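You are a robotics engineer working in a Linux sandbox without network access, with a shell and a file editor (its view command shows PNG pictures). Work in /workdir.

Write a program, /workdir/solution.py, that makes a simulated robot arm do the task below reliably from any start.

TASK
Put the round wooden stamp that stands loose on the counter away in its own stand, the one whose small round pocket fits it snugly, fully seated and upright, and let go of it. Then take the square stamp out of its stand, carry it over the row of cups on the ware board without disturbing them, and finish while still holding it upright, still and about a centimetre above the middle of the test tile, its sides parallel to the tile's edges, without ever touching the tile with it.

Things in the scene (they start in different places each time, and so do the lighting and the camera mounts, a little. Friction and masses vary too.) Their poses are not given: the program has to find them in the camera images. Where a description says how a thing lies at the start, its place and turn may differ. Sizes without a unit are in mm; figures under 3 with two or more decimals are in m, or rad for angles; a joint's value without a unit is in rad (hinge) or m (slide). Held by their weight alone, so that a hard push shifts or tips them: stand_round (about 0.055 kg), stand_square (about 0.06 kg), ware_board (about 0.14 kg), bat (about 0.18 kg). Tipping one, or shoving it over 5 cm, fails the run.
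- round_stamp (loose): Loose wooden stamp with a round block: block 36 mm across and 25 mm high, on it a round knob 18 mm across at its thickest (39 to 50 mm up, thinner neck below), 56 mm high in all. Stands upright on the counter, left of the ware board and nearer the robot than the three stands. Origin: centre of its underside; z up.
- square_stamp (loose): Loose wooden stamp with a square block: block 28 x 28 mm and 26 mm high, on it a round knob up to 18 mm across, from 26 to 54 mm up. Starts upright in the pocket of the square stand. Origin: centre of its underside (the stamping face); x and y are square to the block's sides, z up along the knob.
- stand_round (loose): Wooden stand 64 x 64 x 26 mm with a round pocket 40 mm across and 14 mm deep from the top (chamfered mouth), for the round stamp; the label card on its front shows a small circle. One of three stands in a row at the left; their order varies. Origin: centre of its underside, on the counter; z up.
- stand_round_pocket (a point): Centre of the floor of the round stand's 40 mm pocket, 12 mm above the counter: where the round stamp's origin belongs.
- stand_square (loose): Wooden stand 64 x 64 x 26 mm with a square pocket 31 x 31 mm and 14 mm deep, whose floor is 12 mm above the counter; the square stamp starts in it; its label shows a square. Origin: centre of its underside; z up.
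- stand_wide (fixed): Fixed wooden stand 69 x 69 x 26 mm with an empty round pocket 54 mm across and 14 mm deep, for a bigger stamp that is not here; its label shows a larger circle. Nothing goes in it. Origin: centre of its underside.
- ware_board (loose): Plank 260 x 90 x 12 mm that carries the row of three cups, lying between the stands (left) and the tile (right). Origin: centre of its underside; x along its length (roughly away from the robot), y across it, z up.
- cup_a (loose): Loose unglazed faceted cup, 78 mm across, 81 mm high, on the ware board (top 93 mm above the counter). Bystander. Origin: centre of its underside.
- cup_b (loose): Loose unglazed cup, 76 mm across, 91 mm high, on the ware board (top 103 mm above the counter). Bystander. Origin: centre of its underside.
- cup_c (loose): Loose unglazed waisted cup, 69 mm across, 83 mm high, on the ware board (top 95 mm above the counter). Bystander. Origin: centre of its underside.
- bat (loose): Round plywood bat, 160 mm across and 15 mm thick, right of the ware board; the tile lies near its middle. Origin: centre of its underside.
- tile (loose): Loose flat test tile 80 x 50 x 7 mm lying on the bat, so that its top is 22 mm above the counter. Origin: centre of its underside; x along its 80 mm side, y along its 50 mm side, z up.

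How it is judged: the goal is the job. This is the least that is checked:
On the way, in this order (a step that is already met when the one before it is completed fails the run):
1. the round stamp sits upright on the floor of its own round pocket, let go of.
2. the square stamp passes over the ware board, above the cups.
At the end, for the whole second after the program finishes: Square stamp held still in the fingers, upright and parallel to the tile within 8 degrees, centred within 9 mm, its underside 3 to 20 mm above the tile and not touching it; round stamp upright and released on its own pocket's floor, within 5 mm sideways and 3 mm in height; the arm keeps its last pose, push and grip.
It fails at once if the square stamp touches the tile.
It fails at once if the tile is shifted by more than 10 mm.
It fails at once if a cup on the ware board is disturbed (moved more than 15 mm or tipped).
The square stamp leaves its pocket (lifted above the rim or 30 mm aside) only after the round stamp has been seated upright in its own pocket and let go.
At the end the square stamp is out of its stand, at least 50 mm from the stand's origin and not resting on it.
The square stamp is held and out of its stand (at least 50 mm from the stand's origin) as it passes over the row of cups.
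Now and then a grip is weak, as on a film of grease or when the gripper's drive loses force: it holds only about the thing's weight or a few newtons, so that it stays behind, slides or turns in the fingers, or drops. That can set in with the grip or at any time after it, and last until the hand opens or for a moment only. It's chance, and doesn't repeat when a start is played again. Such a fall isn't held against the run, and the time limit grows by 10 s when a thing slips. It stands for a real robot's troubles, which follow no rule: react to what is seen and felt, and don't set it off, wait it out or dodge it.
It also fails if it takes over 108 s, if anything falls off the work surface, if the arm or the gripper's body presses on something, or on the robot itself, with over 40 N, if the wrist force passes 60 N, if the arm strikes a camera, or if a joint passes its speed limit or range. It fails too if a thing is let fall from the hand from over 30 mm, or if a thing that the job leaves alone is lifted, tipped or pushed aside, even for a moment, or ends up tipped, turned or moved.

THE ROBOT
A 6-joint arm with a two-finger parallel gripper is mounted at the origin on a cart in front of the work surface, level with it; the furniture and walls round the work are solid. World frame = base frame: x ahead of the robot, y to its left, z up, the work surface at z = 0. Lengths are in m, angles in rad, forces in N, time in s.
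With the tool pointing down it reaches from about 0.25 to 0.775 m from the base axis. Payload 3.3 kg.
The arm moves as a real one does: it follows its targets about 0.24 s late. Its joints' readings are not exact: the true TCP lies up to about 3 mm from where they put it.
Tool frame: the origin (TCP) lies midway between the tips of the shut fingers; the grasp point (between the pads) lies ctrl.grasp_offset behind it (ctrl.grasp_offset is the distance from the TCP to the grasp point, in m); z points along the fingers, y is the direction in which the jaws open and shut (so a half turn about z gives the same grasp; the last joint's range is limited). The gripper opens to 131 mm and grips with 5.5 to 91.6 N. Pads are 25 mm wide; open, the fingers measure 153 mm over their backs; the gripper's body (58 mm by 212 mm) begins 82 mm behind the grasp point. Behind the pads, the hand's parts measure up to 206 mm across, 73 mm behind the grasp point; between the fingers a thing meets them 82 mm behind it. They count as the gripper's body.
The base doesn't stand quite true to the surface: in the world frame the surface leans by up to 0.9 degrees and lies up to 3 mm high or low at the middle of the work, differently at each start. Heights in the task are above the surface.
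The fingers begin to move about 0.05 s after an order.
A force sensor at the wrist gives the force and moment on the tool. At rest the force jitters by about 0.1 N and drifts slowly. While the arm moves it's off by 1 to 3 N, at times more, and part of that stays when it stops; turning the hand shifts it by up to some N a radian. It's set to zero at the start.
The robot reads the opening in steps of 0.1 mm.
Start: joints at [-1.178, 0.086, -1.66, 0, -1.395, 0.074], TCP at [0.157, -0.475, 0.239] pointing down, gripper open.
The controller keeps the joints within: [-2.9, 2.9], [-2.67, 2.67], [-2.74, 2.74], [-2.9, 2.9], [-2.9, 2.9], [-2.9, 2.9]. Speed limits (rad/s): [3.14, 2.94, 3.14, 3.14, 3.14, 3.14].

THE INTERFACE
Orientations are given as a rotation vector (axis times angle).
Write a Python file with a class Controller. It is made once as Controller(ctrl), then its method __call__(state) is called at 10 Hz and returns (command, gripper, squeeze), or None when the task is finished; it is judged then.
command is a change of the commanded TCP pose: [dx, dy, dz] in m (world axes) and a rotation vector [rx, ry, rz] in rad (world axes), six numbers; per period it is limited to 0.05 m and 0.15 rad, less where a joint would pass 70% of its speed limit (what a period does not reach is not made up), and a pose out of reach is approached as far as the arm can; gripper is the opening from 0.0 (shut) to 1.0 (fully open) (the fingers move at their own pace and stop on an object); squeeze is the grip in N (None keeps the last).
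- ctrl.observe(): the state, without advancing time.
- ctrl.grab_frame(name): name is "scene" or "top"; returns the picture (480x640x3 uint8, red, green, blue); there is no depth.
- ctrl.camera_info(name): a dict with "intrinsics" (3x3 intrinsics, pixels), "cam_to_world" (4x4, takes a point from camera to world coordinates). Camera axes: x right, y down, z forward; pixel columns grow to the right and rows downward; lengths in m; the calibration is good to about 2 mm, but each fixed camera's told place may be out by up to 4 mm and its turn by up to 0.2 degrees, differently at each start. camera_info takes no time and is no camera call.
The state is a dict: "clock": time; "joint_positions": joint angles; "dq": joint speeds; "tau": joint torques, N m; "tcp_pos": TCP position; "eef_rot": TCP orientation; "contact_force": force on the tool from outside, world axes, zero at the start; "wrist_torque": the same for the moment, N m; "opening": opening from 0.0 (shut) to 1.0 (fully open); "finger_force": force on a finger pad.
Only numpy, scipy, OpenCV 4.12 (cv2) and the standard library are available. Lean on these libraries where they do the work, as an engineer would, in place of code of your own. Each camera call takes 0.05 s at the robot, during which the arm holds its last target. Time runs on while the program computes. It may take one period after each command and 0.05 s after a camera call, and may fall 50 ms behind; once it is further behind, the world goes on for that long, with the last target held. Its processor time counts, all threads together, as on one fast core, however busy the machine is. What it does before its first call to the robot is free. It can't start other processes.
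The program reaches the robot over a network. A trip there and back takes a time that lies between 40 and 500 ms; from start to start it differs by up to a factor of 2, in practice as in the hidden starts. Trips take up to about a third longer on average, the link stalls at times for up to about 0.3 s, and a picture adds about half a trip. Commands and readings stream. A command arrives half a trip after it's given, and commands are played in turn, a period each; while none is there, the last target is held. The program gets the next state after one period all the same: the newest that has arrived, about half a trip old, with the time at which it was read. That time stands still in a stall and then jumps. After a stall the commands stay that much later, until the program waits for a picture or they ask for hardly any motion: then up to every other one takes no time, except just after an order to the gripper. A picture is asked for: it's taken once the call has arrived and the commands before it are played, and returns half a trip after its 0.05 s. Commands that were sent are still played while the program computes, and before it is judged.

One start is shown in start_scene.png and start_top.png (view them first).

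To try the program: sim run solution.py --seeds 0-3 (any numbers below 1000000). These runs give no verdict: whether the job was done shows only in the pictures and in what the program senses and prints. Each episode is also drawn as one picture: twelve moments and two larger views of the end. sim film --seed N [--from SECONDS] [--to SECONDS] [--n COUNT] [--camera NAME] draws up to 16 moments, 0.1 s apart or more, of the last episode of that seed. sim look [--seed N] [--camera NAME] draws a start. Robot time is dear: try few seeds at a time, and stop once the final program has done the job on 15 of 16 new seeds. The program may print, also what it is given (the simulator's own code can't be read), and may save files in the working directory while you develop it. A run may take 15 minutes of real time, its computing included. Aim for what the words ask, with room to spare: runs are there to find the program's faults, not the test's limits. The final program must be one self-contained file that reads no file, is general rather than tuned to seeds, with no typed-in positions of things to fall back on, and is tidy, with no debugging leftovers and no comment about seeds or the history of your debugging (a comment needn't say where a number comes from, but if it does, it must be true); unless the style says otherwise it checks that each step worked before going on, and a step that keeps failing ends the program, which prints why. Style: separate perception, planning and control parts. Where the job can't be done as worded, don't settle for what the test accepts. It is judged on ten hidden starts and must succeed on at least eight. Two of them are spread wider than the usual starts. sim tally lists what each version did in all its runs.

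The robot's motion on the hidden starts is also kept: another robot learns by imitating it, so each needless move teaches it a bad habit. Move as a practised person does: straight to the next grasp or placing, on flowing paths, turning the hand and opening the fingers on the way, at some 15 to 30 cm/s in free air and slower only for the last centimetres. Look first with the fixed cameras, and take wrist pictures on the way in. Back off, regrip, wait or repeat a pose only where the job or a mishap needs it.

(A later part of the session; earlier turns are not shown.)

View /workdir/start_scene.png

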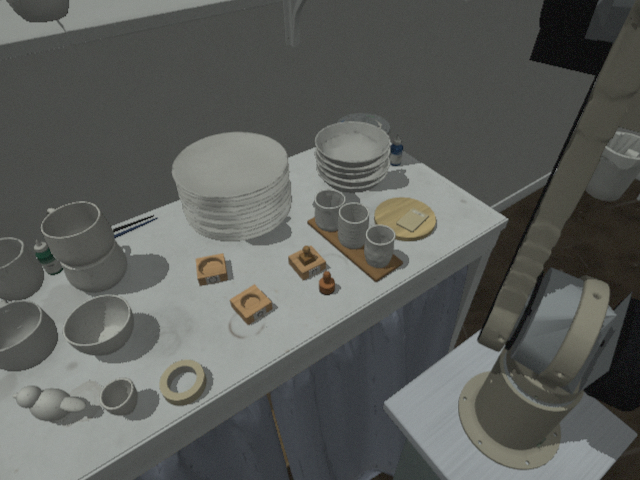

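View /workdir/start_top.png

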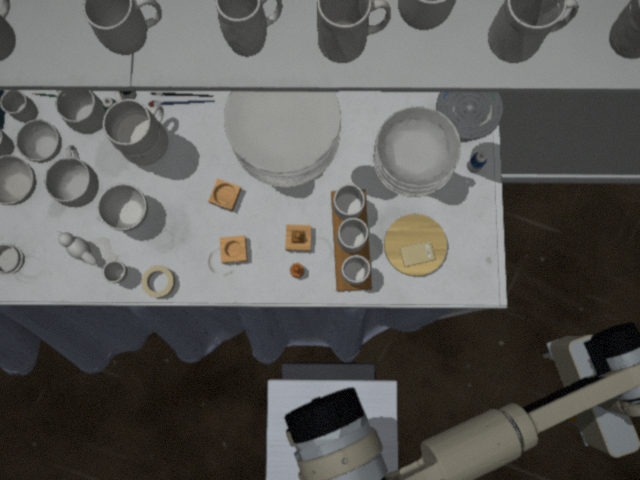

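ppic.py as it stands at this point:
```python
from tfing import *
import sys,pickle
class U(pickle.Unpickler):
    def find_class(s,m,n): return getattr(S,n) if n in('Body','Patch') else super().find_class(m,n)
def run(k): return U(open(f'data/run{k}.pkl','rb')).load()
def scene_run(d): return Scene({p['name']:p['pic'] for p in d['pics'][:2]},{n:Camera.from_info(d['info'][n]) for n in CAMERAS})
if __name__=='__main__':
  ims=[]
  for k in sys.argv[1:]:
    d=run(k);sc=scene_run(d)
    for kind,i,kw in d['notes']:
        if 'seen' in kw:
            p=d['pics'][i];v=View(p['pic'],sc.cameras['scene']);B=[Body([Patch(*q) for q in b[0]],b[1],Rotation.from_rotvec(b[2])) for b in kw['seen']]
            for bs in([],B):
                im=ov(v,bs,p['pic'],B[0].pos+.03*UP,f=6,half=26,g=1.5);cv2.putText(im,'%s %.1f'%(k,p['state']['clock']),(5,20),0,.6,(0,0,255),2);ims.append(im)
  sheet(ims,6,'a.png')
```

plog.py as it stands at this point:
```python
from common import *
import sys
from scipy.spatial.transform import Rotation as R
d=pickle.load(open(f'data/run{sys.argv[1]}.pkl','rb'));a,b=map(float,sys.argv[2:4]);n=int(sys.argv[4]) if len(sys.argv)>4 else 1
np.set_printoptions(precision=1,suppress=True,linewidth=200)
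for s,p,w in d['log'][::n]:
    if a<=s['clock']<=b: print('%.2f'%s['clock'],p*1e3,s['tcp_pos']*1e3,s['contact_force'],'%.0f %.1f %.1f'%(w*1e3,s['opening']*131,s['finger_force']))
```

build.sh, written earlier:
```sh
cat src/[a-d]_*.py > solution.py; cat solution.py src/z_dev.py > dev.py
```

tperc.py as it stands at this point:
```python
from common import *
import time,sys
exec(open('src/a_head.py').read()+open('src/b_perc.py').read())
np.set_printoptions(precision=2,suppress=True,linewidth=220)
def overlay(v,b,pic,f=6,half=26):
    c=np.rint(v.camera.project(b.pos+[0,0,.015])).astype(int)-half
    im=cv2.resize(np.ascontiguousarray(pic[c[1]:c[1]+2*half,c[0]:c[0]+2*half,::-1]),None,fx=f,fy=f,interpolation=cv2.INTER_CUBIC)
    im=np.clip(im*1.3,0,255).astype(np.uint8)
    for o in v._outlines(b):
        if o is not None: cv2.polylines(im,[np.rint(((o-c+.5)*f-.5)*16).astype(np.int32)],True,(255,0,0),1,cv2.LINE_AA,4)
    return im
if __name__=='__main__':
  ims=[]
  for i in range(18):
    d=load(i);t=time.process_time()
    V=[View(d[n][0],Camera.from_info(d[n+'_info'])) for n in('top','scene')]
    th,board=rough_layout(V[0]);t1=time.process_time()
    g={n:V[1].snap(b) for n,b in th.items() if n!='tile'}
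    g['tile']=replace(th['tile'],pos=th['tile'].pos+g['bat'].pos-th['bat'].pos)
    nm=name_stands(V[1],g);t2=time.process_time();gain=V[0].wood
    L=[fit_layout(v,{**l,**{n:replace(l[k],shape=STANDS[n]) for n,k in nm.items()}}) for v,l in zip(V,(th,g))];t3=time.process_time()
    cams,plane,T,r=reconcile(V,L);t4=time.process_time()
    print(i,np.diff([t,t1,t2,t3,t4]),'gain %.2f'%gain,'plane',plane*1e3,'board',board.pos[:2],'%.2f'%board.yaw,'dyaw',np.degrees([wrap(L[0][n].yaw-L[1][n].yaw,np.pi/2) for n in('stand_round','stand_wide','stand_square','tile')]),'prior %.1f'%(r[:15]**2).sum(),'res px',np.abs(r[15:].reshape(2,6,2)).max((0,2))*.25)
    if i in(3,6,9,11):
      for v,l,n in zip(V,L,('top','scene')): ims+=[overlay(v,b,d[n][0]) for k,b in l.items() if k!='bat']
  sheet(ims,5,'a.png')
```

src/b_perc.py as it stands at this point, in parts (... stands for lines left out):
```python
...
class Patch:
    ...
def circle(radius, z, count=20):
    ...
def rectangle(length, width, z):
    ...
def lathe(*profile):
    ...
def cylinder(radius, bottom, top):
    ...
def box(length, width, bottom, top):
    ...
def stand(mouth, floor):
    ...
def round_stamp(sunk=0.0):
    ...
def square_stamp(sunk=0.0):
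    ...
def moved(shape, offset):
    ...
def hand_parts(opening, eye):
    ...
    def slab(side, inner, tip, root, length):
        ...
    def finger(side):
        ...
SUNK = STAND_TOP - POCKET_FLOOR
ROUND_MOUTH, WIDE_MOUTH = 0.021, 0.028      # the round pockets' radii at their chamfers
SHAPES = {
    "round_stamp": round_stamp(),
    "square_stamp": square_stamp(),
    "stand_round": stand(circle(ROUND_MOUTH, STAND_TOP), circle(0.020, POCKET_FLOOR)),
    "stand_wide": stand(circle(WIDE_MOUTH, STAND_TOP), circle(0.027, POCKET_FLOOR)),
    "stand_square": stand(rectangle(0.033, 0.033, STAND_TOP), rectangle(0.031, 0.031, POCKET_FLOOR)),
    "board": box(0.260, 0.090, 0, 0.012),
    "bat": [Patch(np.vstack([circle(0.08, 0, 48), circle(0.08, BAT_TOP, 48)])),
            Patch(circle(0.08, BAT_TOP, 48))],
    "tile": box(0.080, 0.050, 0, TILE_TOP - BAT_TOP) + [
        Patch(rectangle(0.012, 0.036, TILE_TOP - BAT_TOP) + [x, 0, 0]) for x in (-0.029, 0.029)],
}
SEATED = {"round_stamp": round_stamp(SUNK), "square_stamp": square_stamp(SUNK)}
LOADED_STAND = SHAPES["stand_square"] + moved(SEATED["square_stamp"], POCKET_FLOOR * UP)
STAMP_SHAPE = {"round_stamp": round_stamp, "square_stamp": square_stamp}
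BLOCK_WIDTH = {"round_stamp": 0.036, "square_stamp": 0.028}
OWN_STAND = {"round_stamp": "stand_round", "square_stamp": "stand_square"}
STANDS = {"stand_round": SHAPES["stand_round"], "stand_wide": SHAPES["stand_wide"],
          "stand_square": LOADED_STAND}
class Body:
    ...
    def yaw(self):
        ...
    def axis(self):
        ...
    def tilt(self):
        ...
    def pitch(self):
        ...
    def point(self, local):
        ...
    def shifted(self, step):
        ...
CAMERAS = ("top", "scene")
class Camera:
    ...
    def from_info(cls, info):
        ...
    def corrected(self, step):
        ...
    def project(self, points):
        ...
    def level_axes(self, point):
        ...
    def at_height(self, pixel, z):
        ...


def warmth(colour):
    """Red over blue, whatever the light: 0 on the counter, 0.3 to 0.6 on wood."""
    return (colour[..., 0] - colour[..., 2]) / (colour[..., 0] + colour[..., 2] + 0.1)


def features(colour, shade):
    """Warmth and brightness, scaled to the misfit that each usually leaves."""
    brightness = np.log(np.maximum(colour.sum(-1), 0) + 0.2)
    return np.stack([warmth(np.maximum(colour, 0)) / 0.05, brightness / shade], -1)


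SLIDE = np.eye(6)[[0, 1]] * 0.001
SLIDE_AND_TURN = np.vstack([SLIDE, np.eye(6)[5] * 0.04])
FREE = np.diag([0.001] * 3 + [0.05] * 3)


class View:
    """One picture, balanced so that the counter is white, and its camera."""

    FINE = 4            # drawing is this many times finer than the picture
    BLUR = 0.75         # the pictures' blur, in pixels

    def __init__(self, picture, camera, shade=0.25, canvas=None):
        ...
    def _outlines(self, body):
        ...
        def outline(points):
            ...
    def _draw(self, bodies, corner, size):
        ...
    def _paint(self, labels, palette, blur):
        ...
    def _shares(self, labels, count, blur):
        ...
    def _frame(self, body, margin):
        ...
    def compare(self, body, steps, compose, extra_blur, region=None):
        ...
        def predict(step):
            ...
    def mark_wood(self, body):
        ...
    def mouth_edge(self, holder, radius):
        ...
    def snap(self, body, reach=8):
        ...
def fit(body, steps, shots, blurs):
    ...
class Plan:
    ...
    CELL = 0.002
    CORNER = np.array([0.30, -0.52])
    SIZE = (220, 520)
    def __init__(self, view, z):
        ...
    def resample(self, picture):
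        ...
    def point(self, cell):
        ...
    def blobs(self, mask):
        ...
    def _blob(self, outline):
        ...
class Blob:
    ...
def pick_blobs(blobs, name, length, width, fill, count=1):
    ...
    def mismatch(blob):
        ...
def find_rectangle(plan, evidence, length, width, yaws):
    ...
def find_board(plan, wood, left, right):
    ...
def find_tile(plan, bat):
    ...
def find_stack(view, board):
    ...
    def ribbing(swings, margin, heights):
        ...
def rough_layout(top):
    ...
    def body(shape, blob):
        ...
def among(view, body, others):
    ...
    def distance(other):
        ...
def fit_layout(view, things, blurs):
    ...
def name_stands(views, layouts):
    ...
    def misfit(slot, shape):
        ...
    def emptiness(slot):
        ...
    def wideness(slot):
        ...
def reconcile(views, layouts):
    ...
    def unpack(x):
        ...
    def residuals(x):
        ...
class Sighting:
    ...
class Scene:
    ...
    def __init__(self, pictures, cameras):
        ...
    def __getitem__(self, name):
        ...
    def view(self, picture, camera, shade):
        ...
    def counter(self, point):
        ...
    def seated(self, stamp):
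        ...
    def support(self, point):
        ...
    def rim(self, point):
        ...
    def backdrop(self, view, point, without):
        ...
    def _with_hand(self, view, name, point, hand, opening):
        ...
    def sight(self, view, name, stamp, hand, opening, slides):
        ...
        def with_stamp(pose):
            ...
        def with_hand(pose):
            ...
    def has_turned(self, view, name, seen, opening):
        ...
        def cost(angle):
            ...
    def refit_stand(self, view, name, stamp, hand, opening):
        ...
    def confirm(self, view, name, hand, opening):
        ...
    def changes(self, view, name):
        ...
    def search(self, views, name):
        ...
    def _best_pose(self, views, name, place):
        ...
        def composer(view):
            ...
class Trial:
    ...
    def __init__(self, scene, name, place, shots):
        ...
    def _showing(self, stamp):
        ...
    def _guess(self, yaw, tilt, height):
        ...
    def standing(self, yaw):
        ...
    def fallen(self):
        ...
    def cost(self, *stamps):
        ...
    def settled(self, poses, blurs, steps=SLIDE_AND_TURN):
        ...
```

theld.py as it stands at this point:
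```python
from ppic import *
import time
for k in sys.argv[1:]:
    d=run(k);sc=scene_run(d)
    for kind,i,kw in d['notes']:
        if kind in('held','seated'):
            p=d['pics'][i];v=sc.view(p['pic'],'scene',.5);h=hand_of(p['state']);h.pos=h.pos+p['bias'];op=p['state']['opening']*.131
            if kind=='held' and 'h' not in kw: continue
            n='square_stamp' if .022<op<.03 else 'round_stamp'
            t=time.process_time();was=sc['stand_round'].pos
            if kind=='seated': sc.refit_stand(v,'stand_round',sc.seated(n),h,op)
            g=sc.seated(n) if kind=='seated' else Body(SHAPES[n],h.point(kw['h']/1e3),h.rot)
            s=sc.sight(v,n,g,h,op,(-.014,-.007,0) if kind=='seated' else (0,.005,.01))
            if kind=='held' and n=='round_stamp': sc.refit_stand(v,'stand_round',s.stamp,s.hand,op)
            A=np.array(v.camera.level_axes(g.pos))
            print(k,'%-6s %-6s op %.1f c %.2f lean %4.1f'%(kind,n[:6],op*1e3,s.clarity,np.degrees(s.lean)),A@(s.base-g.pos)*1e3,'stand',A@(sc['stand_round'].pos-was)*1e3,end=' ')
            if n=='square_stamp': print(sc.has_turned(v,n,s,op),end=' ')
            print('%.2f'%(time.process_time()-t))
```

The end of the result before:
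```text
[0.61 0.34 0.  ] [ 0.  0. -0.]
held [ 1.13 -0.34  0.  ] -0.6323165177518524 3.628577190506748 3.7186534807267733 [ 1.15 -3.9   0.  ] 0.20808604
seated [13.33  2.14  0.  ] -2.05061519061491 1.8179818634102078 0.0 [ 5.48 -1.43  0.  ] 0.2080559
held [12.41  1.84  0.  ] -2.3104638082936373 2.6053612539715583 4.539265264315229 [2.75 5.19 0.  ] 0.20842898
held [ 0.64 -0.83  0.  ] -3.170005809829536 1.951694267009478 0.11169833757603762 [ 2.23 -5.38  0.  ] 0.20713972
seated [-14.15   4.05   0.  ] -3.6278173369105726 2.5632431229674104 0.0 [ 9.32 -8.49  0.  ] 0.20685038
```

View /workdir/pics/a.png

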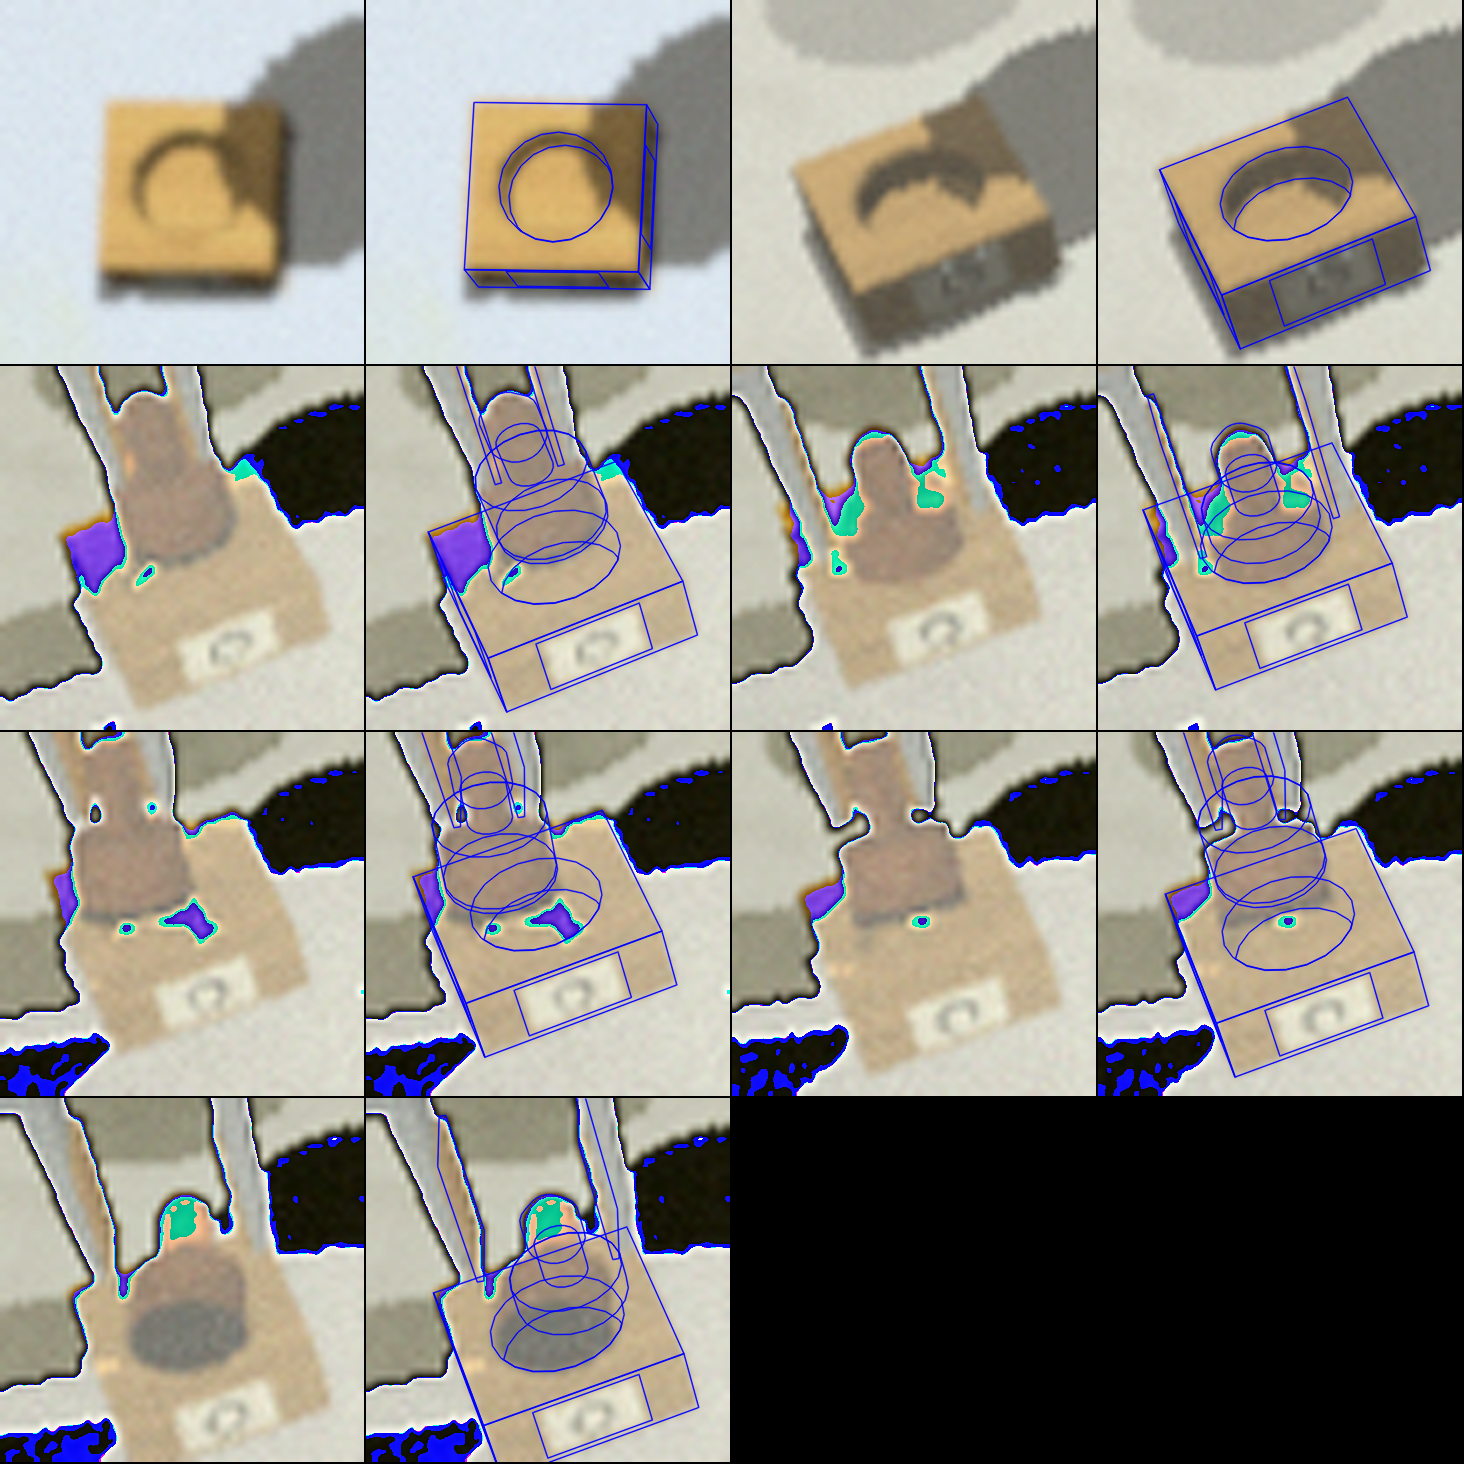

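```bash
cd /workdir && export OPENBLAS_NUM_THREADS=1; cat > t31b.py <<'E'
from ppic import *
d=run(31);sc=scene_run(d);ims=[];st0=sc['stand_round']
for p in d['pics'][2:]:
    v=sc.view(p['pic'],p['name'],.25);im=ov(v,[],p['pic'],st0.pos+.03*UP,f=7,half=26,g=1.7);cv2.putText(im,'%.1f'%p['state']['clock'],(5,20),0,.6,(0,0,255),2);ims.append(im)
sheet(ims,5,'a.png')
c=sc.cameras['scene'].pos;print(c,sc.cameras['top'].pos,(st0.pos-c)/(st0.pos-c)[2])
for k in range(7,22):
    d=run(k);sc=scene_run(d);r=sc['stand_round'].pos-sc.cameras['scene'].pos;print(k,r/r[2],end='; ')
E
python3 t31b.py; python3 plog.py 31 25 37 2
```

View /workdir/pics/a.png

```text
[-0.11  0.44  0.73] [0.18 0.04 1.58] [-0.99  0.13  1.  ]
7 [-0.91  0.07  1.  ]; 8 [-0.86  0.25  1.  ]; 9 [-0.92  0.12  1.  ]; 10 [-0.86  0.12  1.  ]; 11 [-0.92  0.27  1.  ]; 12 [-0.88  0.15  1.  ]; 13 [-0.9   0.14  1.  ]; 14 [-0.75  0.19  1.  ]; 15 [-0.9   0.34  1.  ]; 16 [-0.93  0.08  1.  ]; 17 [-0.8   0.53  1.  ]; 18 [-0.82  0.33  1.  ]; 19 [-0.84  0.23  1.  ]; 20 [-0.84  0.28  1.  ]; 21 [-0.8   0.07  1.  ]; 25.18 [620.5 339.7  84.4] [559.3 232.4 159.7] [-1.7  0.2 -1.1] 44 44.0 0.0
25.38 [620.5 339.7  60.9] [586.6 280.2 150.7] [-2.1 -0.2 -1.7] 44 44.0 0.0
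25.58 [620.5 339.7  53. ] [608.4 319.1 126.2] [-0.2  1.5  0.8] 44 44.0 0.0
25.78 [620.5 339.7  53. ] [616.1 334.3  89.8] [ 0.5  1.3 -0.7] 44 44.0 0.0
25.98 [620.5 339.7  53. ] [619.  337.8  66.3] [-0.1  0.1 -1.6] 0 44.0 0.0
26.18 [620.5 339.7  53. ] [620.5 339.2  57. ] [-0.4 -0.2 -0.2] 0 44.0 0.0
26.38 [620.5 339.7  53. ] [620.9 339.7  54.8] [-0.   0.4 -0.2] 0 17.6 17.6
26.58 [620.5 339.7  60.4] [621.  339.6  54.5] [-0.4  0.3  4. ] 0 17.4 16.0
26.78 [620.5 339.7  72.1] [621.1 339.6  54.4] [-0.4  0.4  5.9] 0 17.3 16.0
26.98 [621.  339.9  77.3] [621.1 339.6  54.4] [-0.6  0.2  5.5] 0 17.3 16.0
27.18 [622.  340.3  80.5] [620.7 339.   56.3] [-0.4 -0.1 -1.4] 0 17.4 16.0
27.38 [624.3 341.2  82.4] [619.2 342.6  69.9] [-1.9  0.2 -1.7] 0 17.4 16.0
27.58 [628.1 342.7  80.9] [619.8 343.5  78. ] [-0.9 -0.5 -0.9] 0 17.4 16.0
27.77 [628.8 342.9  72.6] [618.5 341.6  78.8] [-1.2 -0.7 -1. ] 0 17.4 16.0
27.98 [628.8 342.9  72.6] [623.5 344.2  86. ] [-0.1  0.6  0.8] 0 17.4 16.0
28.18 [628.4 342.5  72. ] [628.  345.8  83.6] [-0.6 -0.1  1.2] 0 17.6 10.0
28.94 [627.  340.6  69.9] [628.8 342.8  73.2] [-0.6  0.  -0.5] 0 17.6 10.0
29.14 [625.5 338.7  67.7] [628.8 342.7  73.1] [-0.4 -0.3 -0.4] 0 17.6 4.5
29.34 [624.2 336.9  65.3] [628.9 342.4  73.1] [-0.4 -0.  -0.2] 0 17.4 10.0
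29.53 [623.8 336.4  62.1] [626.5 340.1  68.5] [-1.   0.1 -0.8] 0 17.4 10.0
29.74 [623.8 336.4  58.8] [625.2 338.3  67. ] [-0.6  0.4 -0.4] 0 17.4 10.0
29.94 [623.8 336.4  55.5] [624.6 337.   65.8] [-0.2  0.1  1.3] 0 17.4 10.0
30.14 [623.8 336.4  52.1] [624.7 336.6  63.9] [ 1.3 -0.3  3.9] 0 17.4 10.0
30.34 [623.8 336.4  48.8] [624.9 336.6  62.3] [ 1.  -0.6  4. ] 0 17.4 10.0
30.54 [623.8 336.4  46.6] [624.9 336.5  58.3] [ 2.6 -2.5 12.4] 0 17.4 10.0
30.73 [626.  336.9  60.1] [626.2 337.   56.9] [ 2.6 -2.8 17.8] 0 17.4 10.1
30.94 [627.3 337.1  69.5] [627.  337.3  54.5] [ 2.9 -2.8 19.2] 0 17.4 10.0
31.14 [627.6 337.1  72.1] [627.  337.2  53.5] [ 3.6 -2.  16.8] 0 17.4 10.0
31.34 [627.6 337.1  72.1] [624.2 335.6  56. ] [-1.  -0.6 -1.1] 0 17.4 10.0
32.09 [626.8 337.2  71.5] [627.5 336.9  72.2] [-0.4 -0.1 -0.5] 0 17.4 10.0
32.29 [625.3 337.3  70.4] [627.6 337.   72.4] [-0.5  0.2 -0.5] 0 17.4 10.0
32.50 [623.7 337.4  69.3] [627.6 337.   72.6] [-0.3  0.  -0.8] 0 17.4 10.0
32.70 [622.1 337.5  68.2] [627.9 337.2  73.6] [-0.4  0.  -0.4] 0 17.4 10.0
32.90 [620.5 337.6  67.1] [625.9 336.   71.9] [-0.9  0.4 -0.1] 0 17.4 10.0
33.10 [618.9 337.8  66. ] [624.6 335.3  70. ] [-0.3 -0.  -0.8] 0 17.4 10.0
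33.30 [617.2 337.9  64.8] [622.5 336.6  68.8] [-0.3 -0.3 -0.9] 0 17.4 10.0
33.49 [615.7 338.   63.6] [620.6 337.3  67.6] [-0.5  0.1 -0.6] 0 17.4 10.0
33.69 [614.9 338.   61.9] [618.9 337.6  66.5] [-0.8 -0.  -0.5] 0 17.4 10.0
33.89 [614.9 338.   59.9] [617.3 337.7  65.3] [-0.6  0.1 -0.8] 0 17.4 10.0
34.10 [614.9 338.   57.9] [615.8 337.9  64. ] [-0.3 -0.  -0.7] 0 17.4 10.0
34.30 [614.9 338.   56. ] [615.1 337.9  62.5] [-0.5  0.2 -0.5] 0 17.4 10.0
34.50 [614.9 338.   54. ] [615.3 338.1  61.6] [-0.1 -0.3  0.8] 0 17.4 10.0
34.70 [614.9 338.   52.1] [615.8 338.2  61. ] [-0.1 -0.8  2. ] 0 17.4 10.0
34.89 [614.9 338.   50.1] [616.2 338.2  59.1] [ 1.1 -0.6  4.8] 0 17.4 10.0
35.10 [614.9 338.   48.1] [615.3 337.6  55. ] [ 0.9 -0.8  3.2] 0 17.4 10.0
35.30 [614.9 338.   46.2] [615.1 337.5  52.6] [ 0.5 -0.4  2.7] 0 17.4 10.0
35.49 [615.1 337.5  50.7] [615.1 337.5  50.7] [ 0.4 -0.2  3. ] 0 17.4 10.0
35.70 [615.1 337.5  50.7] [615.1 337.5  48.7] [ 0.2 -0.6  2.5] 40 17.4 10.0
35.90 [615.1 337.5  53.2] [615.  337.5  47. ] [ 0.4 -0.5  1.7] 40 17.4 10.0
36.71 [615.1 337.5  73.1] [614.3 337.3  50.4] [-0.5  0.1  0. ] 40 40.0 0.0
36.91 [615.1 337.5 101.8] [614.7 337.6  51. ] [-0.7  0.2 -0.1] 40 40.0 0.0
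```

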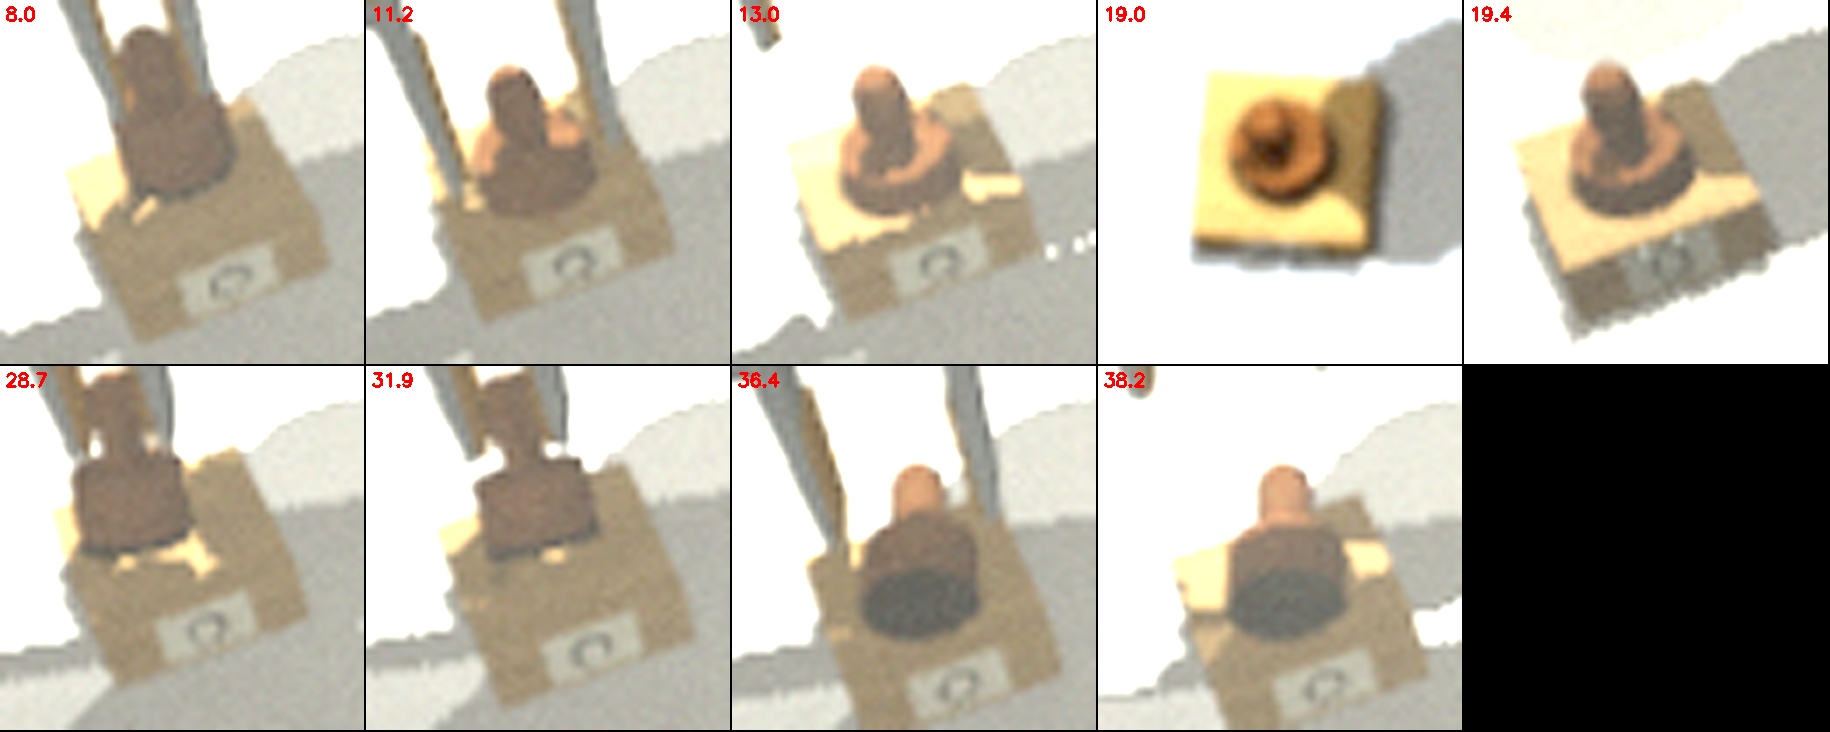

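```bash
cd /workdir && export OPENBLAS_NUM_THREADS=1; cat > t31c.py <<'E'
from ppic import *
d=run(31);sc=scene_run(d);ims=[];n='round_stamp'
p=d['pics'][3];v=sc.view(p['pic'],'scene',.5);h=hand_of(p['state']);h.pos=h.pos+p['bias'];op=p['state']['opening']*.131
sc.refit_stand(v,'stand_round',sc.seated(n),h,op);g=sc.seated(n);sc.things[n]=g
for sl in(-.014,-.007,0):
    s=sc.sight(v,n,g,h,op,(sl,));print(sl,(s.base-g.pos)*1e3,s.clarity)
    ims.append(ov(v,[s.stamp],p['pic'],g.pos+.02*UP,f=7,half=26,g=1.7))
V=[sc.view(d['pics'][i]['pic'],d['pics'][i]['name'],.25) for i in(5,6)]
print(sc.changes(V[0],n))
for place in sc.changes(V[0],n)[:2]+[g.point(.022*UP)]:
    c,b=sc._best_pose(V,n,place);print(c,(b.pos-g.pos)*1e3,np.degrees(np.arccos(b.axis[2])))
    def composer(view):
        bd=sc.backdrop(view,place,[n]);return lambda *s:bd+list(s)
    t=Trial(sc,n,place,[(v,composer(v)) for v in V]);gg=replace(g,shape=SHAPES[n])
    g2=t.settled([gg],(0,0))[0]
    print(t.cost(),t.cost(b),t.cost(gg),t.cost(g2),(g2.pos-g.pos)*1e3,t.floor)
    for v,i in zip(V,(5,6)): ims.append(ov(v,[b,sc['stand_round']],d['pics'][i]['pic'],g.pos+.02*UP,f=7,half=26,g=1.5))
sheet(ims,5,'a.png')
E
python3 t31c.py
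```

View /workdir/pics/a.png

```text
-0.014 [10.47 -3.57 -0.  ] 1.2262935362313352
-0.007 [ 5.22 -1.26  0.  ] 1.8370944387970864
0 [ 4.57 -1.08  0.  ] 1.9259713992711989
[array([0.63, 0.34, 0.02]), array([0.59, 0.32, 0.02])]
1.3050164546664398 [  6.76 -12.44   9.01] 27.4664012805176
0.339581573628327 0.2602124842288855 0.26441347108191243 0.2636225405499992 [-0.38 -0.32  0.  ] 0.012765925825321978
0.9927970599374141 [-19.61 -18.06  24.47] 30.786958463528524
0.4409180622048431 0.4441170104116128 0.37589881386276347 0.37493502644059906 [-0.38 -0.32  0.  ] 0.026765925825321977
1.2415526344418772 [  6.24 -12.63   9.19] 26.959579799265356
0.41025929258244254 0.3304405155298703 0.3362938224005062 0.33549662964123894 [-0.38 -0.32  0.  ] 0.012765925825321978
```

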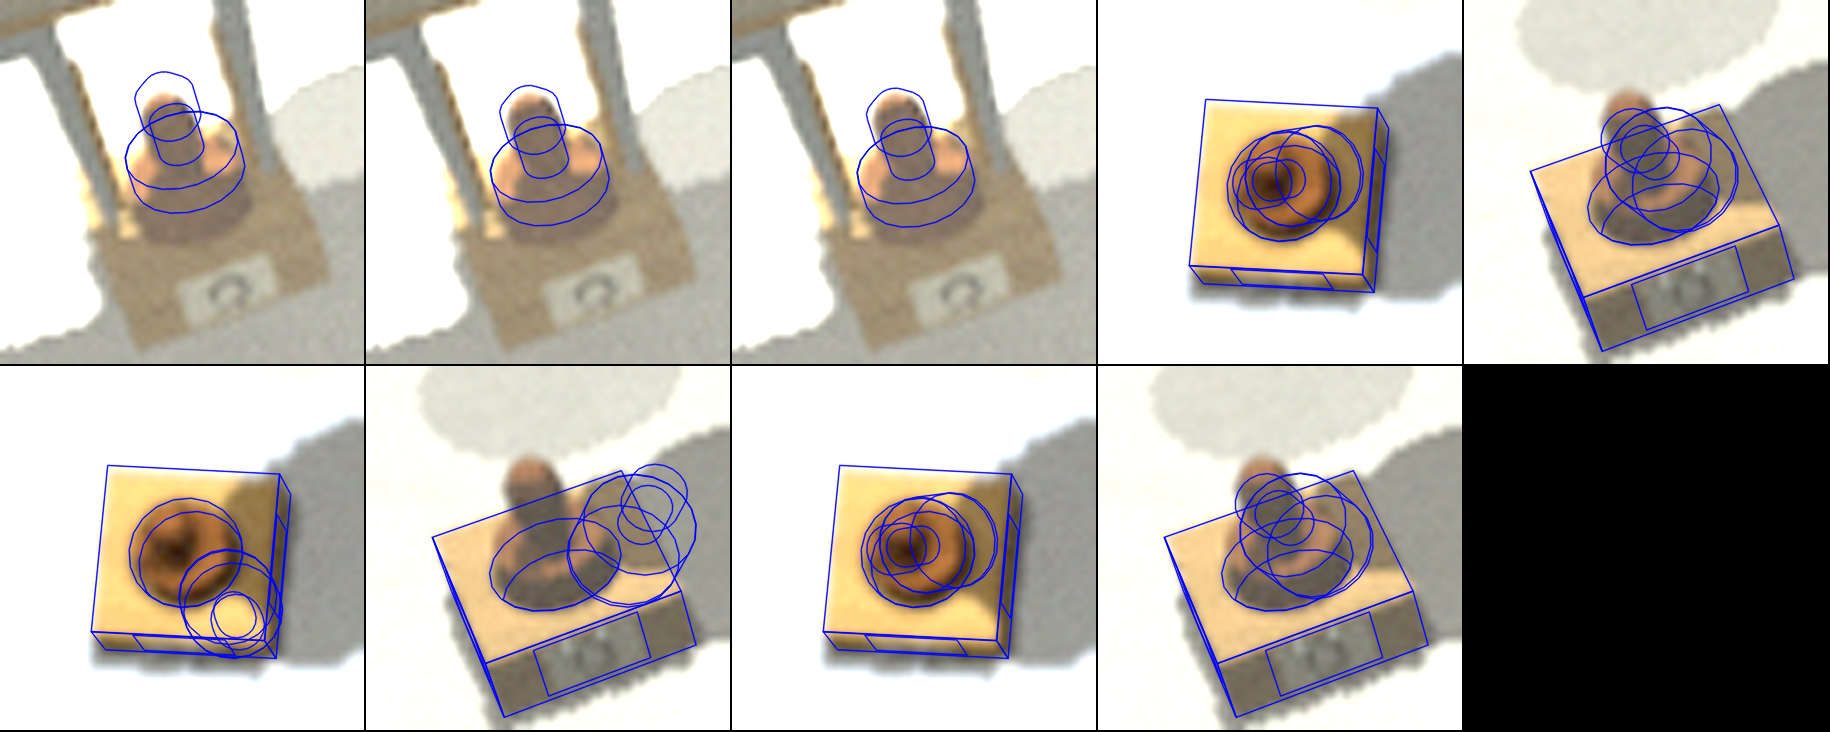

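```bash
cd /workdir && export OPENBLAS_NUM_THREADS=1; cat > thue.py <<'E'
from ppic import *
ims=[];a=[];b=[]
for k,i in((31,2),(31,3),(20,2),(14,None),(17,3),(9,3),(11,2),(21,4)):
    d=run(k);sc=scene_run(d)
    if i is None: i=[n[1] for n in d['notes'] if n[0]=='seated'][0]
    p=d['pics'][i];v=sc.view(p['pic'],'scene',.5);c=np.rint(v.camera.project(p['state']['tcp_pos']-.01*UP)).astype(int)-26
    col=v.colour[c[1]:c[1]+52,c[0]:c[0]+52];L=np.log(col+.05);up=lambda x:cv2.resize(x,None,fx=4.5,fy=4.5,interpolation=cv2.INTER_NEAREST)
    ims.append(up(col[...,::-1]*230));a.append(up(warmth(col)*450+60));b.append(up((L[...,0]-2*L[...,1]+L[...,2])*400+128))
sheet(ims+a+b,8,'a.png')
E
python3 thue.py
```

View /workdir/pics/a.png

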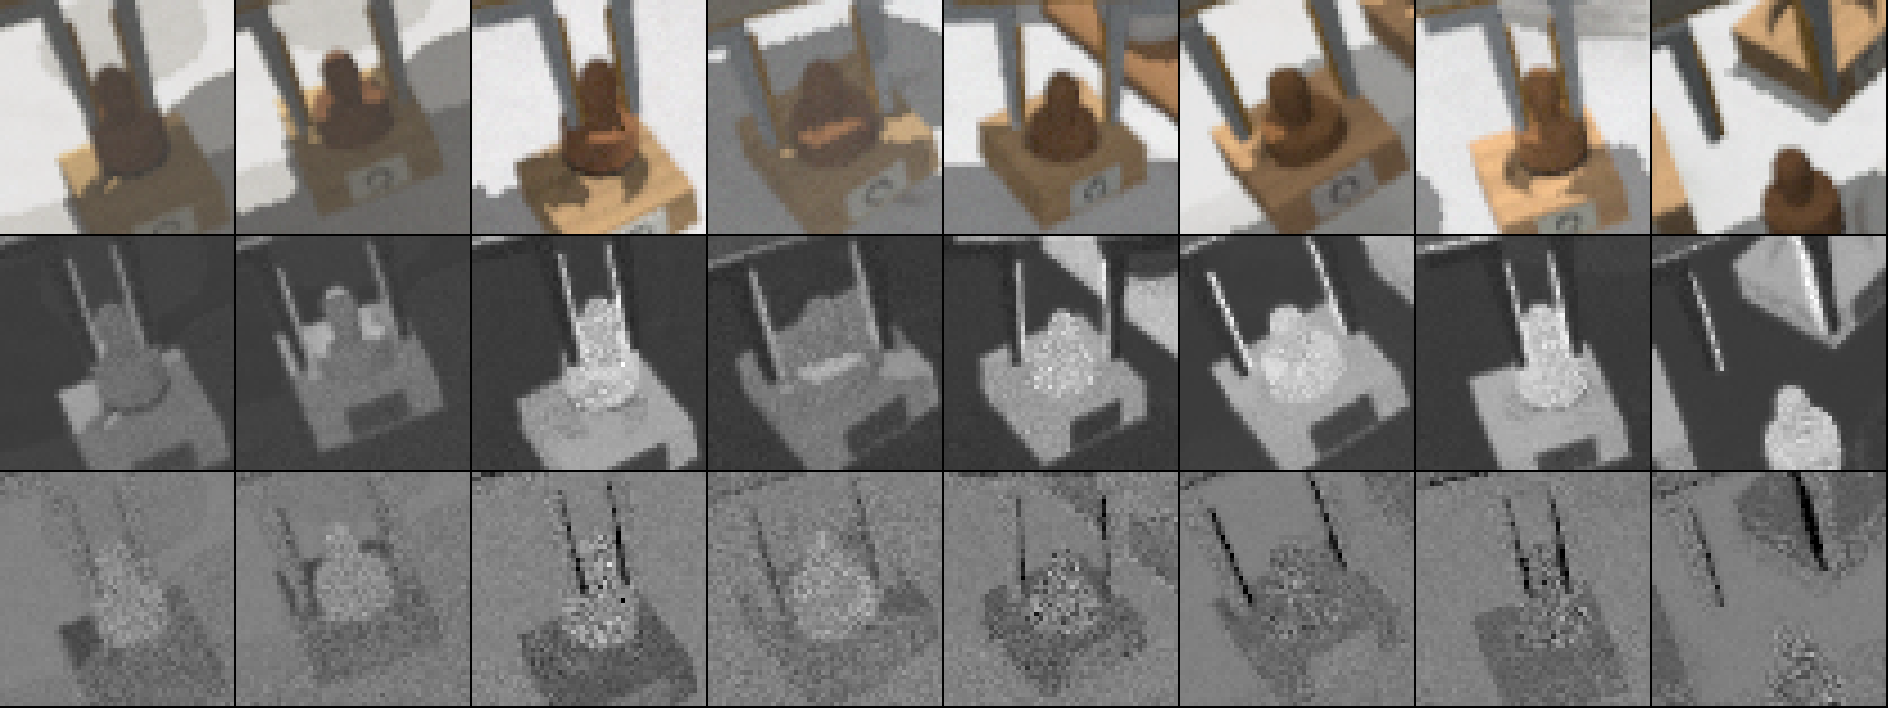

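```bash
cd /workdir && export OPENBLAS_NUM_THREADS=1; python3 - <<'E'
p='src/b_perc.py';s=open(p).read()
a=s.index('def features');b=s.index('SLIDE = ')
s=s[:a]+'''def features(colour, shade):
    """Warmth, redness and brightness, scaled to the misfit that each usually leaves.

    Redness tells the stamps' wood from the stands' where glare has washed out the warmth.
    """
    colour = np.maximum(colour, 0)
    total = colour.sum(axis=-1) + 0.2
    redness = colour @ np.float32([1, -2, 1]) / total
    return np.stack([warmth(colour) / 0.05, redness / HUE, np.log(total) / shade], -1)


HUE=0.02
'''+s[b:]
open(p,'w').write(s)
E
sh build.sh; sed -i 's/^import time$/import time,os;S.HUE=float(os.environ.get("HUE",S.HUE if hasattr(S,"HUE") else 0))/' theld.py
for h in 100 0.025 0.014; do HUE=$h python3 theld.py 7 8 9 10 11 12 13 14 15 16 17 18 19 20 21 31 | sed 's/stand \[0. 0.\]//' > h$h.txt & done; wait; paste <(cut -c1-60 h100.txt) <(cut -c24-62 h0.025.txt) <(cut -c24-100 h0.014.txt)
```

```text
7 held   round_ op 17.3 c 4.93 lean  2.3 [-0.4   3.22] stand	 c 3.67 lean  2.1 [-0.47  3.26] stand [	 c 2.84 lean  1.9 [-0.57  3.31] stand [-0.26 -0.28] 0.37
7 seated round_ op 40.0 c 3.17 lean  0.0 [1.29 1.16] stand [	 c 2.48 lean  0.0 [1.36 1.24] stand [-0	 c 2.02 lean  0.0 [1.44 1.15] stand [-0.27  0.16] 0.26
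7 held   square op 26.8 c 3.78 lean  0.0 [-0.05  3.1 ]  Fals	 c 2.70 lean  0.0 [-0.02  2.96]  False 	 c 2.04 lean  0.0 [-0.19  2.82]  False 0.31
8 held   round_ op 17.3 c 4.09 lean  1.9 [-1.86  0.48] stand	 c 3.43 lean  2.9 [-1.19  0.63] stand [	 c 2.77 lean  2.2 [-1.44  0.47] stand [-0.23  0.17] 0.43
8 seated round_ op 40.0 c 3.23 lean  0.0 [1.2  0.22] stand [	 c 2.48 lean  0.0 [1.12 0.11] stand [1.	 c 2.00 lean  0.0 [1.04 0.01] stand [1.06 0.2 ] 0.43
8 held   square op 26.8 c 6.49 lean  0.0 [2.87 1.03]  False 	 c 4.63 lean  0.0 [2.94 0.53]  False 0.	 c 3.39 lean  0.0 [3.12 0.01]  False 0.32
9 held   round_ op 17.3 c 6.11 lean  0.2 [-0.55  8.18] stand	 c 4.54 lean  0.2 [-0.51  8.23] stand [	 c 3.46 lean  0.3 [-0.54  8.31] stand [0.42 0.18] 0.40
9 seated round_ op 40.0 c 3.46 lean  0.0 [-1.03 -0.18] stand	 c 2.66 lean  0.0 [-0.95 -0.19] stand [	 c 2.10 lean  0.0 [-0.97 -0.28] stand [ 0.22 -0.26] 0.29
9 held   square op 26.8 c 3.44 lean  0.0 [-1.74 -0.46]  Fals	 c 2.87 lean  0.0 [-1.7  -1.21]  False 	 c 2.37 lean  0.0 [-1.54 -1.  ]  False 0.33
10 held   round_ op 17.3 c 4.17 lean  0.1 [-1.2   0.99] stan	3 c 3.84 lean  0.7 [-1.05  0.88] stand 	3 c 3.43 lean  0.2 [-1.25  0.87] stand [-0.07 -0.62] 0.31
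10 seated round_ op 40.0 c 3.11 lean  0.0 [1.25 1.89] stand 	0 c 3.15 lean  0.0 [1.23 1.67] stand [0	0 c 2.92 lean  0.0 [1.31 1.45] stand [0.02 0.09] 0.24
10 held   square op 26.9 c 6.45 lean  0.0 [-1.42  4.75]  Fal	9 c 4.29 lean  0.0 [-1.48  4.75]  False	9 c 3.05 lean  0.0 [-1.4   4.57]  False 0.37
11 held   round_ op 17.3 c 3.03 lean  0.9 [-5.22 -0.67] stan	3 c 2.50 lean  0.3 [-5.08 -0.93] stand 	3 c 2.13 lean  1.0 [-5.2  -0.88] stand [ 0.34 -0.06] 0.45
11 seated round_ op 40.0 c 2.77 lean  0.0 [0.2  1.19] stand 	0 c 2.30 lean  0.0 [0.18 1.29] stand [0	0 c 1.99 lean  0.0 [0.15 1.34] stand [0.26 0.23] 0.36
11 held   square op 26.7 c 3.81 lean  0.0 [-3.31 -1.23]  Fal	7 c 2.85 lean  0.0 [-3.2  -1.35]  False	7 c 2.31 lean  0.0 [-3.18 -1.84]  False 0.32
12 held   round_ op 17.3 c 3.42 lean  2.9 [-1.33  0.57] stan	3 c 2.68 lean  1.8 [-1.58  0.24] stand 	3 c 2.23 lean  1.6 [-1.62  0.2 ] stand [-0.44  0.15] 0.28
12 seated round_ op 40.0 c 3.27 lean  0.0 [ 1.15 -0.02] stan	0 c 2.41 lean  0.0 [ 1.13 -0.04] stand 	0 c 1.94 lean  0.0 [ 1.05 -0.16] stand [1.09 1.28] 0.29
12 held   square op 26.8 c 3.49 lean  0.0 [ 0.38 -1.55]  Fal	8 c 2.68 lean  0.0 [ 0.43 -1.88]  False	8 c 2.22 lean  0.0 [ 0.49 -1.77]  False 0.27
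13 held   round_ op 17.3 c 3.95 lean  3.4 [0.45 2.31] stand 	3 c 3.06 lean  2.2 [-0.12  2.06] stand 	3 c 2.60 lean  1.4 [-0.42  2.2 ] stand [-0.11 -0.11] 0.31
13 seated round_ op 40.0 c 3.18 lean  0.0 [0.7  0.29] stand 	0 c 2.48 lean  0.0 [0.78 0.12] stand [0	0 c 2.03 lean  0.0 [ 0.82 -0.14] stand [ 0.12 -0.  ] 0.24
13 held   square op 26.8 c 3.68 lean  0.0 [-0.53  3.84]  Fal	8 c 2.77 lean  0.0 [-0.64  3.49]  False	8 c 2.26 lean  0.0 [-0.77  2.29]  False 0.36
14 held   round_ op 17.3 c 1.85 lean  0.0 [-1.03  2.13] stan	3 c 1.74 lean  1.7 [-1.72  2.17] stand 	3 c 1.62 lean  2.4 [-1.88  2.01] stand [-0.04 -0.2 ] 0.53
14 seated round_ op 40.0 c 1.31 lean  0.0 [0.77 0.07] stand 	0 c 1.35 lean  0.0 [0.46 0.03] stand [-	0 c 1.33 lean  0.0 [ 0.22 -0.29] stand [-0.33  0.09] 0.39
14 held   square op 26.9 c 5.32 lean  0.0 [ 2.32 -5.06]  Tru	9 c 3.99 lean  0.0 [ 2.44 -5.11]  True 	9 c 2.96 lean  0.0 [ 2.53 -5.33]  True 0.40
15 held   round_ op 17.4 c 4.35 lean  1.3 [-5.32 -0.24] stan	4 c 3.53 lean  0.8 [-4.99 -0.12] stand 	4 c 2.96 lean  0.3 [-4.76 -0.14] stand [0.15 0.01] 0.35
15 seated round_ op 40.0 c 3.61 lean  0.0 [-0.46  1.19] stan	0 c 2.94 lean  0.0 [-0.4   1.06] stand 	0 c 2.43 lean  0.0 [-0.33  0.84] stand [ 0.05 -0.08] 0.29
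15 held   square op 28.1 c 2.73 lean  0.0 [ 1.14 -3.06]  Fal	1 c 2.40 lean  0.0 [ 1.94 -3.62]  False	1 c 1.93 lean  0.0 [ 1.6  -4.03]  False 0.29
16 held   round_ op 17.4 c 3.98 lean  0.2 [-2.85  3.69] stan	4 c 3.51 lean  0.9 [-2.5   3.56] stand 	4 c 3.05 lean  1.5 [-2.27  3.58] stand [-0.07 -0.11] 0.29
16 seated round_ op 40.0 c 2.72 lean  0.0 [ 1.3  -0.62] stan	0 c 2.45 lean  0.0 [ 1.39 -0.87] stand 	0 c 2.15 lean  0.0 [ 1.47 -0.96] stand [0.1  0.11] 0.24
16 held   square op 28.6 c 2.92 lean  0.0 [-0.31 -2.19]  Fal	6 c 2.55 lean  0.0 [-0.44 -2.35]  False	6 c 2.24 lean  0.0 [-0.59 -2.35]  False 0.39
17 held   round_ op 17.4 c 3.20 lean  2.4 [1.83 2.25] stand 	4 c 2.67 lean  2.6 [1.97 2.09] stand [ 	4 c 2.28 lean  2.6 [1.96 2.02] stand [ 0.32 -0.04] 0.28
17 seated round_ op 40.0 c 1.91 lean  0.0 [-1.25 -0.59] stan	0 c 1.65 lean  0.0 [-1.21 -0.7 ] stand 	0 c 1.47 lean  0.0 [-1.06 -0.73] stand [-0.54 -1.06] 0.34
17 held   square op 26.9 c 3.56 lean  0.0 [-1.99  3.03]  Fal	9 c 2.77 lean  0.0 [-1.89  2.65]  False	9 c 2.27 lean  0.0 [-1.81  2.44]  False 0.39
18 held   round_ op 17.4 c 2.82 lean  0.6 [-3.08 -1.22] stan	4 c 2.48 lean  1.4 [-1.81 -1.19] stand 	4 c 2.17 lean  1.1 [-1.8  -1.31] stand [0.29 0.18] 0.40
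18 seated round_ op 40.0 c 2.95 lean  0.0 [0.22 0.32] stand 	0 c 2.29 lean  0.0 [0.36 0.25] stand [-	0 c 1.92 lean  0.0 [0.33 0.66] stand [ 0.   -0.06] 0.28
18 held   round_ op 17.4 c 3.24 lean  0.4 [0.9  2.34] stand 	4 c 2.71 lean  0.1 [1.   2.32] stand [-	4 c 2.29 lean  0.8 [1.25 2.27] stand [-0.67 -0.28] 0.38
18 seated round_ op 40.0 c 3.39 lean  0.0 [ 0.01 -0.02] stan	0 c 2.29 lean  0.0 [-0.   -0.19] stand 	0 c 1.85 lean  0.0 [-0.03  0.25] stand [0.04 0.2 ] 0.27
18 held   round_ op 17.4 c 4.04 lean  1.4 [0.48 3.8 ] stand 	4 c 3.19 lean  1.7 [0.51 3.82] stand [-	4 c 2.54 lean  1.1 [0.21 3.53] stand [-0.44 -0.09] 0.33
18 seated round_ op 40.0 c 3.21 lean  0.0 [0.38 1.29] stand 	0 c 2.48 lean  0.0 [0.51 1.33] stand [-	0 c 2.05 lean  0.0 [0.56 1.3 ] stand [-0.02 -0.16] 0.22
18 held   round_ op 17.4 c 3.56 lean  0.8 [0.55 2.04] stand 	4 c 3.02 lean  0.6 [0.41 2.08] stand [-	4 c 2.55 lean  0.6 [0.39 2.09] stand [-0.24 -0.27] 0.32
18 seated round_ op 40.0 c 2.46 lean  0.0 [ 0.12 -1.27] stan	0 c 2.16 lean  0.0 [ 0.13 -1.27] stand 	0 c 1.91 lean  0.0 [ 0.09 -1.35] stand [0.22 0.18] 0.27
18 held   square op 26.9 c 4.84 lean  0.0 [ 0.91 -5.62]  Fal	9 c 3.44 lean  0.0 [ 0.87 -6.26]  False	9 c 2.55 lean  0.0 [ 0.77 -6.7 ]  False 0.34
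19 held   round_ op 17.4 c 3.08 lean  0.4 [-0.71 -0.84] stan	4 c 2.40 lean  0.3 [-0.42 -0.84] stand 	4 c 2.00 lean  1.2 [-0.   -0.84] stand [-0.55 -0.06] 0.33
19 held   round_ op 17.3 c 3.45 lean  0.7 [0.24 5.77] stand 	3 c 2.74 lean  0.4 [0.07 5.89] stand [-	3 c 2.30 lean  0.6 [0.26 5.94] stand [0.05 0.07] 0.31
19 seated round_ op 40.0 c 2.98 lean  0.0 [0.72 2.93] stand 	0 c 2.31 lean  0.0 [0.65 2.63] stand [-	0 c 1.91 lean  0.0 [0.61 2.65] stand [-0.18 -0.25] 0.25
19 held   square op 26.9 c 2.51 lean  0.0 [ 2.87 -1.96]  Fal	9 c 2.10 lean  0.0 [ 2.87 -2.45]  False	9 c 1.84 lean  0.0 [ 2.92 -2.46]  False 0.38
20 held   round_ op 17.9 c 2.88 lean  6.2 [-2.83  3.4 ] stan	9 c 2.54 lean  6.6 [-2.56  3.18] stand 	9 c 2.24 lean  6.5 [-2.61  2.33] stand [-0.17 -0.07] 0.47
20 held   round_ op 19.4 c 2.50 lean 15.8 [11.95  2.25] stan	4 c 2.24 lean 15.6 [11.79  1.9 ] stand 	4 c 2.04 lean 15.5 [11.62  1.57] stand [ 6.69 -2.6 ] 0.92
20 seated round_ op 39.8 c 1.75 lean  0.0 [-1.87 10.6 ] stan	8 c 1.55 lean  0.0 [-1.79 10.42] stand 	8 c 1.41 lean  0.0 [-1.44  8.99] stand [ 4.25 -0.58] 0.62
20 held   round_ op 17.4 c 3.43 lean  0.5 [-2.08  0.15] stan	4 c 2.91 lean  0.1 [-2.2  -0.25] stand 	4 c 2.52 lean  0.2 [-2.16 -0.57] stand [-0.07 -1.  ] 0.67
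20 held   round_ op 17.6 c 3.45 lean  6.4 [-3.3   4.59] stan	6 c 2.87 lean  6.3 [-3.51  4.18] stand 	6 c 2.49 lean  6.3 [-3.54  3.91] stand [-2.26 -1.47] 0.62
21 held   round_ op 17.6 c 4.27 lean  0.1 [-1.14  2.16] stan	6 c 3.41 lean  0.3 [-1.13  1.98] stand 	6 c 2.85 lean  0.5 [-1.08  1.85] stand [ 0.02 -0.02] 0.37
21 held   round_ op 17.4 c 2.55 lean  2.7 [3.88 2.28] stand 	4 c 2.21 lean  2.8 [3.92 2.03] stand [ 	4 c 2.00 lean  2.9 [3.99 1.57] stand [ 1.35 -5.69] 0.47
21 held   round_ op 17.4 c 4.07 lean  0.7 [-1.87  2.6 ] stan	4 c 3.30 lean  0.4 [-1.8   2.58] stand 	4 c 2.71 lean  0.2 [-1.68  2.53] stand [-1.51 -2.77] 0.48
21 seated round_ op 40.0 c 2.76 lean  0.0 [1.87 0.02] stand 	0 c 2.29 lean  0.0 [ 1.99 -0.12] stand 	0 c 1.97 lean  0.0 [ 1.96 -0.28] stand [-0.15  0.06] 0.32
21 held   square op 26.9 c 4.40 lean  0.0 [0.38 2.14]  False	9 c 3.33 lean  0.0 [0.76 1.67]  False 0	9 c 2.53 lean  0.0 [1.69 1.03]  False 0.35
31 held   round_ op 17.4 c 3.63 lean  3.7 [-3.71  1.66] stan	4 c 3.24 lean  2.7 [-3.19  1.73] stand 	4 c 2.79 lean  1.9 [-2.83  1.71] stand [-0.28  1.1 ] 0.41
31 seated round_ op 40.0 c 1.82 lean  0.0 [-0.71  5.62] stan	0 c 1.89 lean  0.0 [-0.25  3.55] stand 	0 c 1.76 lean  0.0 [-0.43  2.32] stand [ 4.06 12.41] 0.44
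31 held   round_ op 17.6 c 2.59 lean  4.6 [5.44 1.79] stand 	6 c 2.45 lean  5.5 [5.72 2.4 ] stand [-	6 c 2.32 lean  6.3 [6.02 2.45] stand [-0.43 -1.22] 0.42
31 held   round_ op 17.4 c 1.95 lean  0.2 [-4.96  2.88] stan	4 c 1.91 lean  0.6 [-4.76  2.76] stand 	4 c 1.80 lean  1.5 [-4.44  2.82] stand [ -4.07 -11.4 ] 0.43
31 seated round_ op 40.0 c 2.53 lean  0.0 [-7.08 10.31] stan	0 c 2.36 lean  0.0 [-7.05 10.82] stand 	0 c 2.01 lean  0.0 [-7.05 10.98] stand [  3.07 -15.51] 0.54
```

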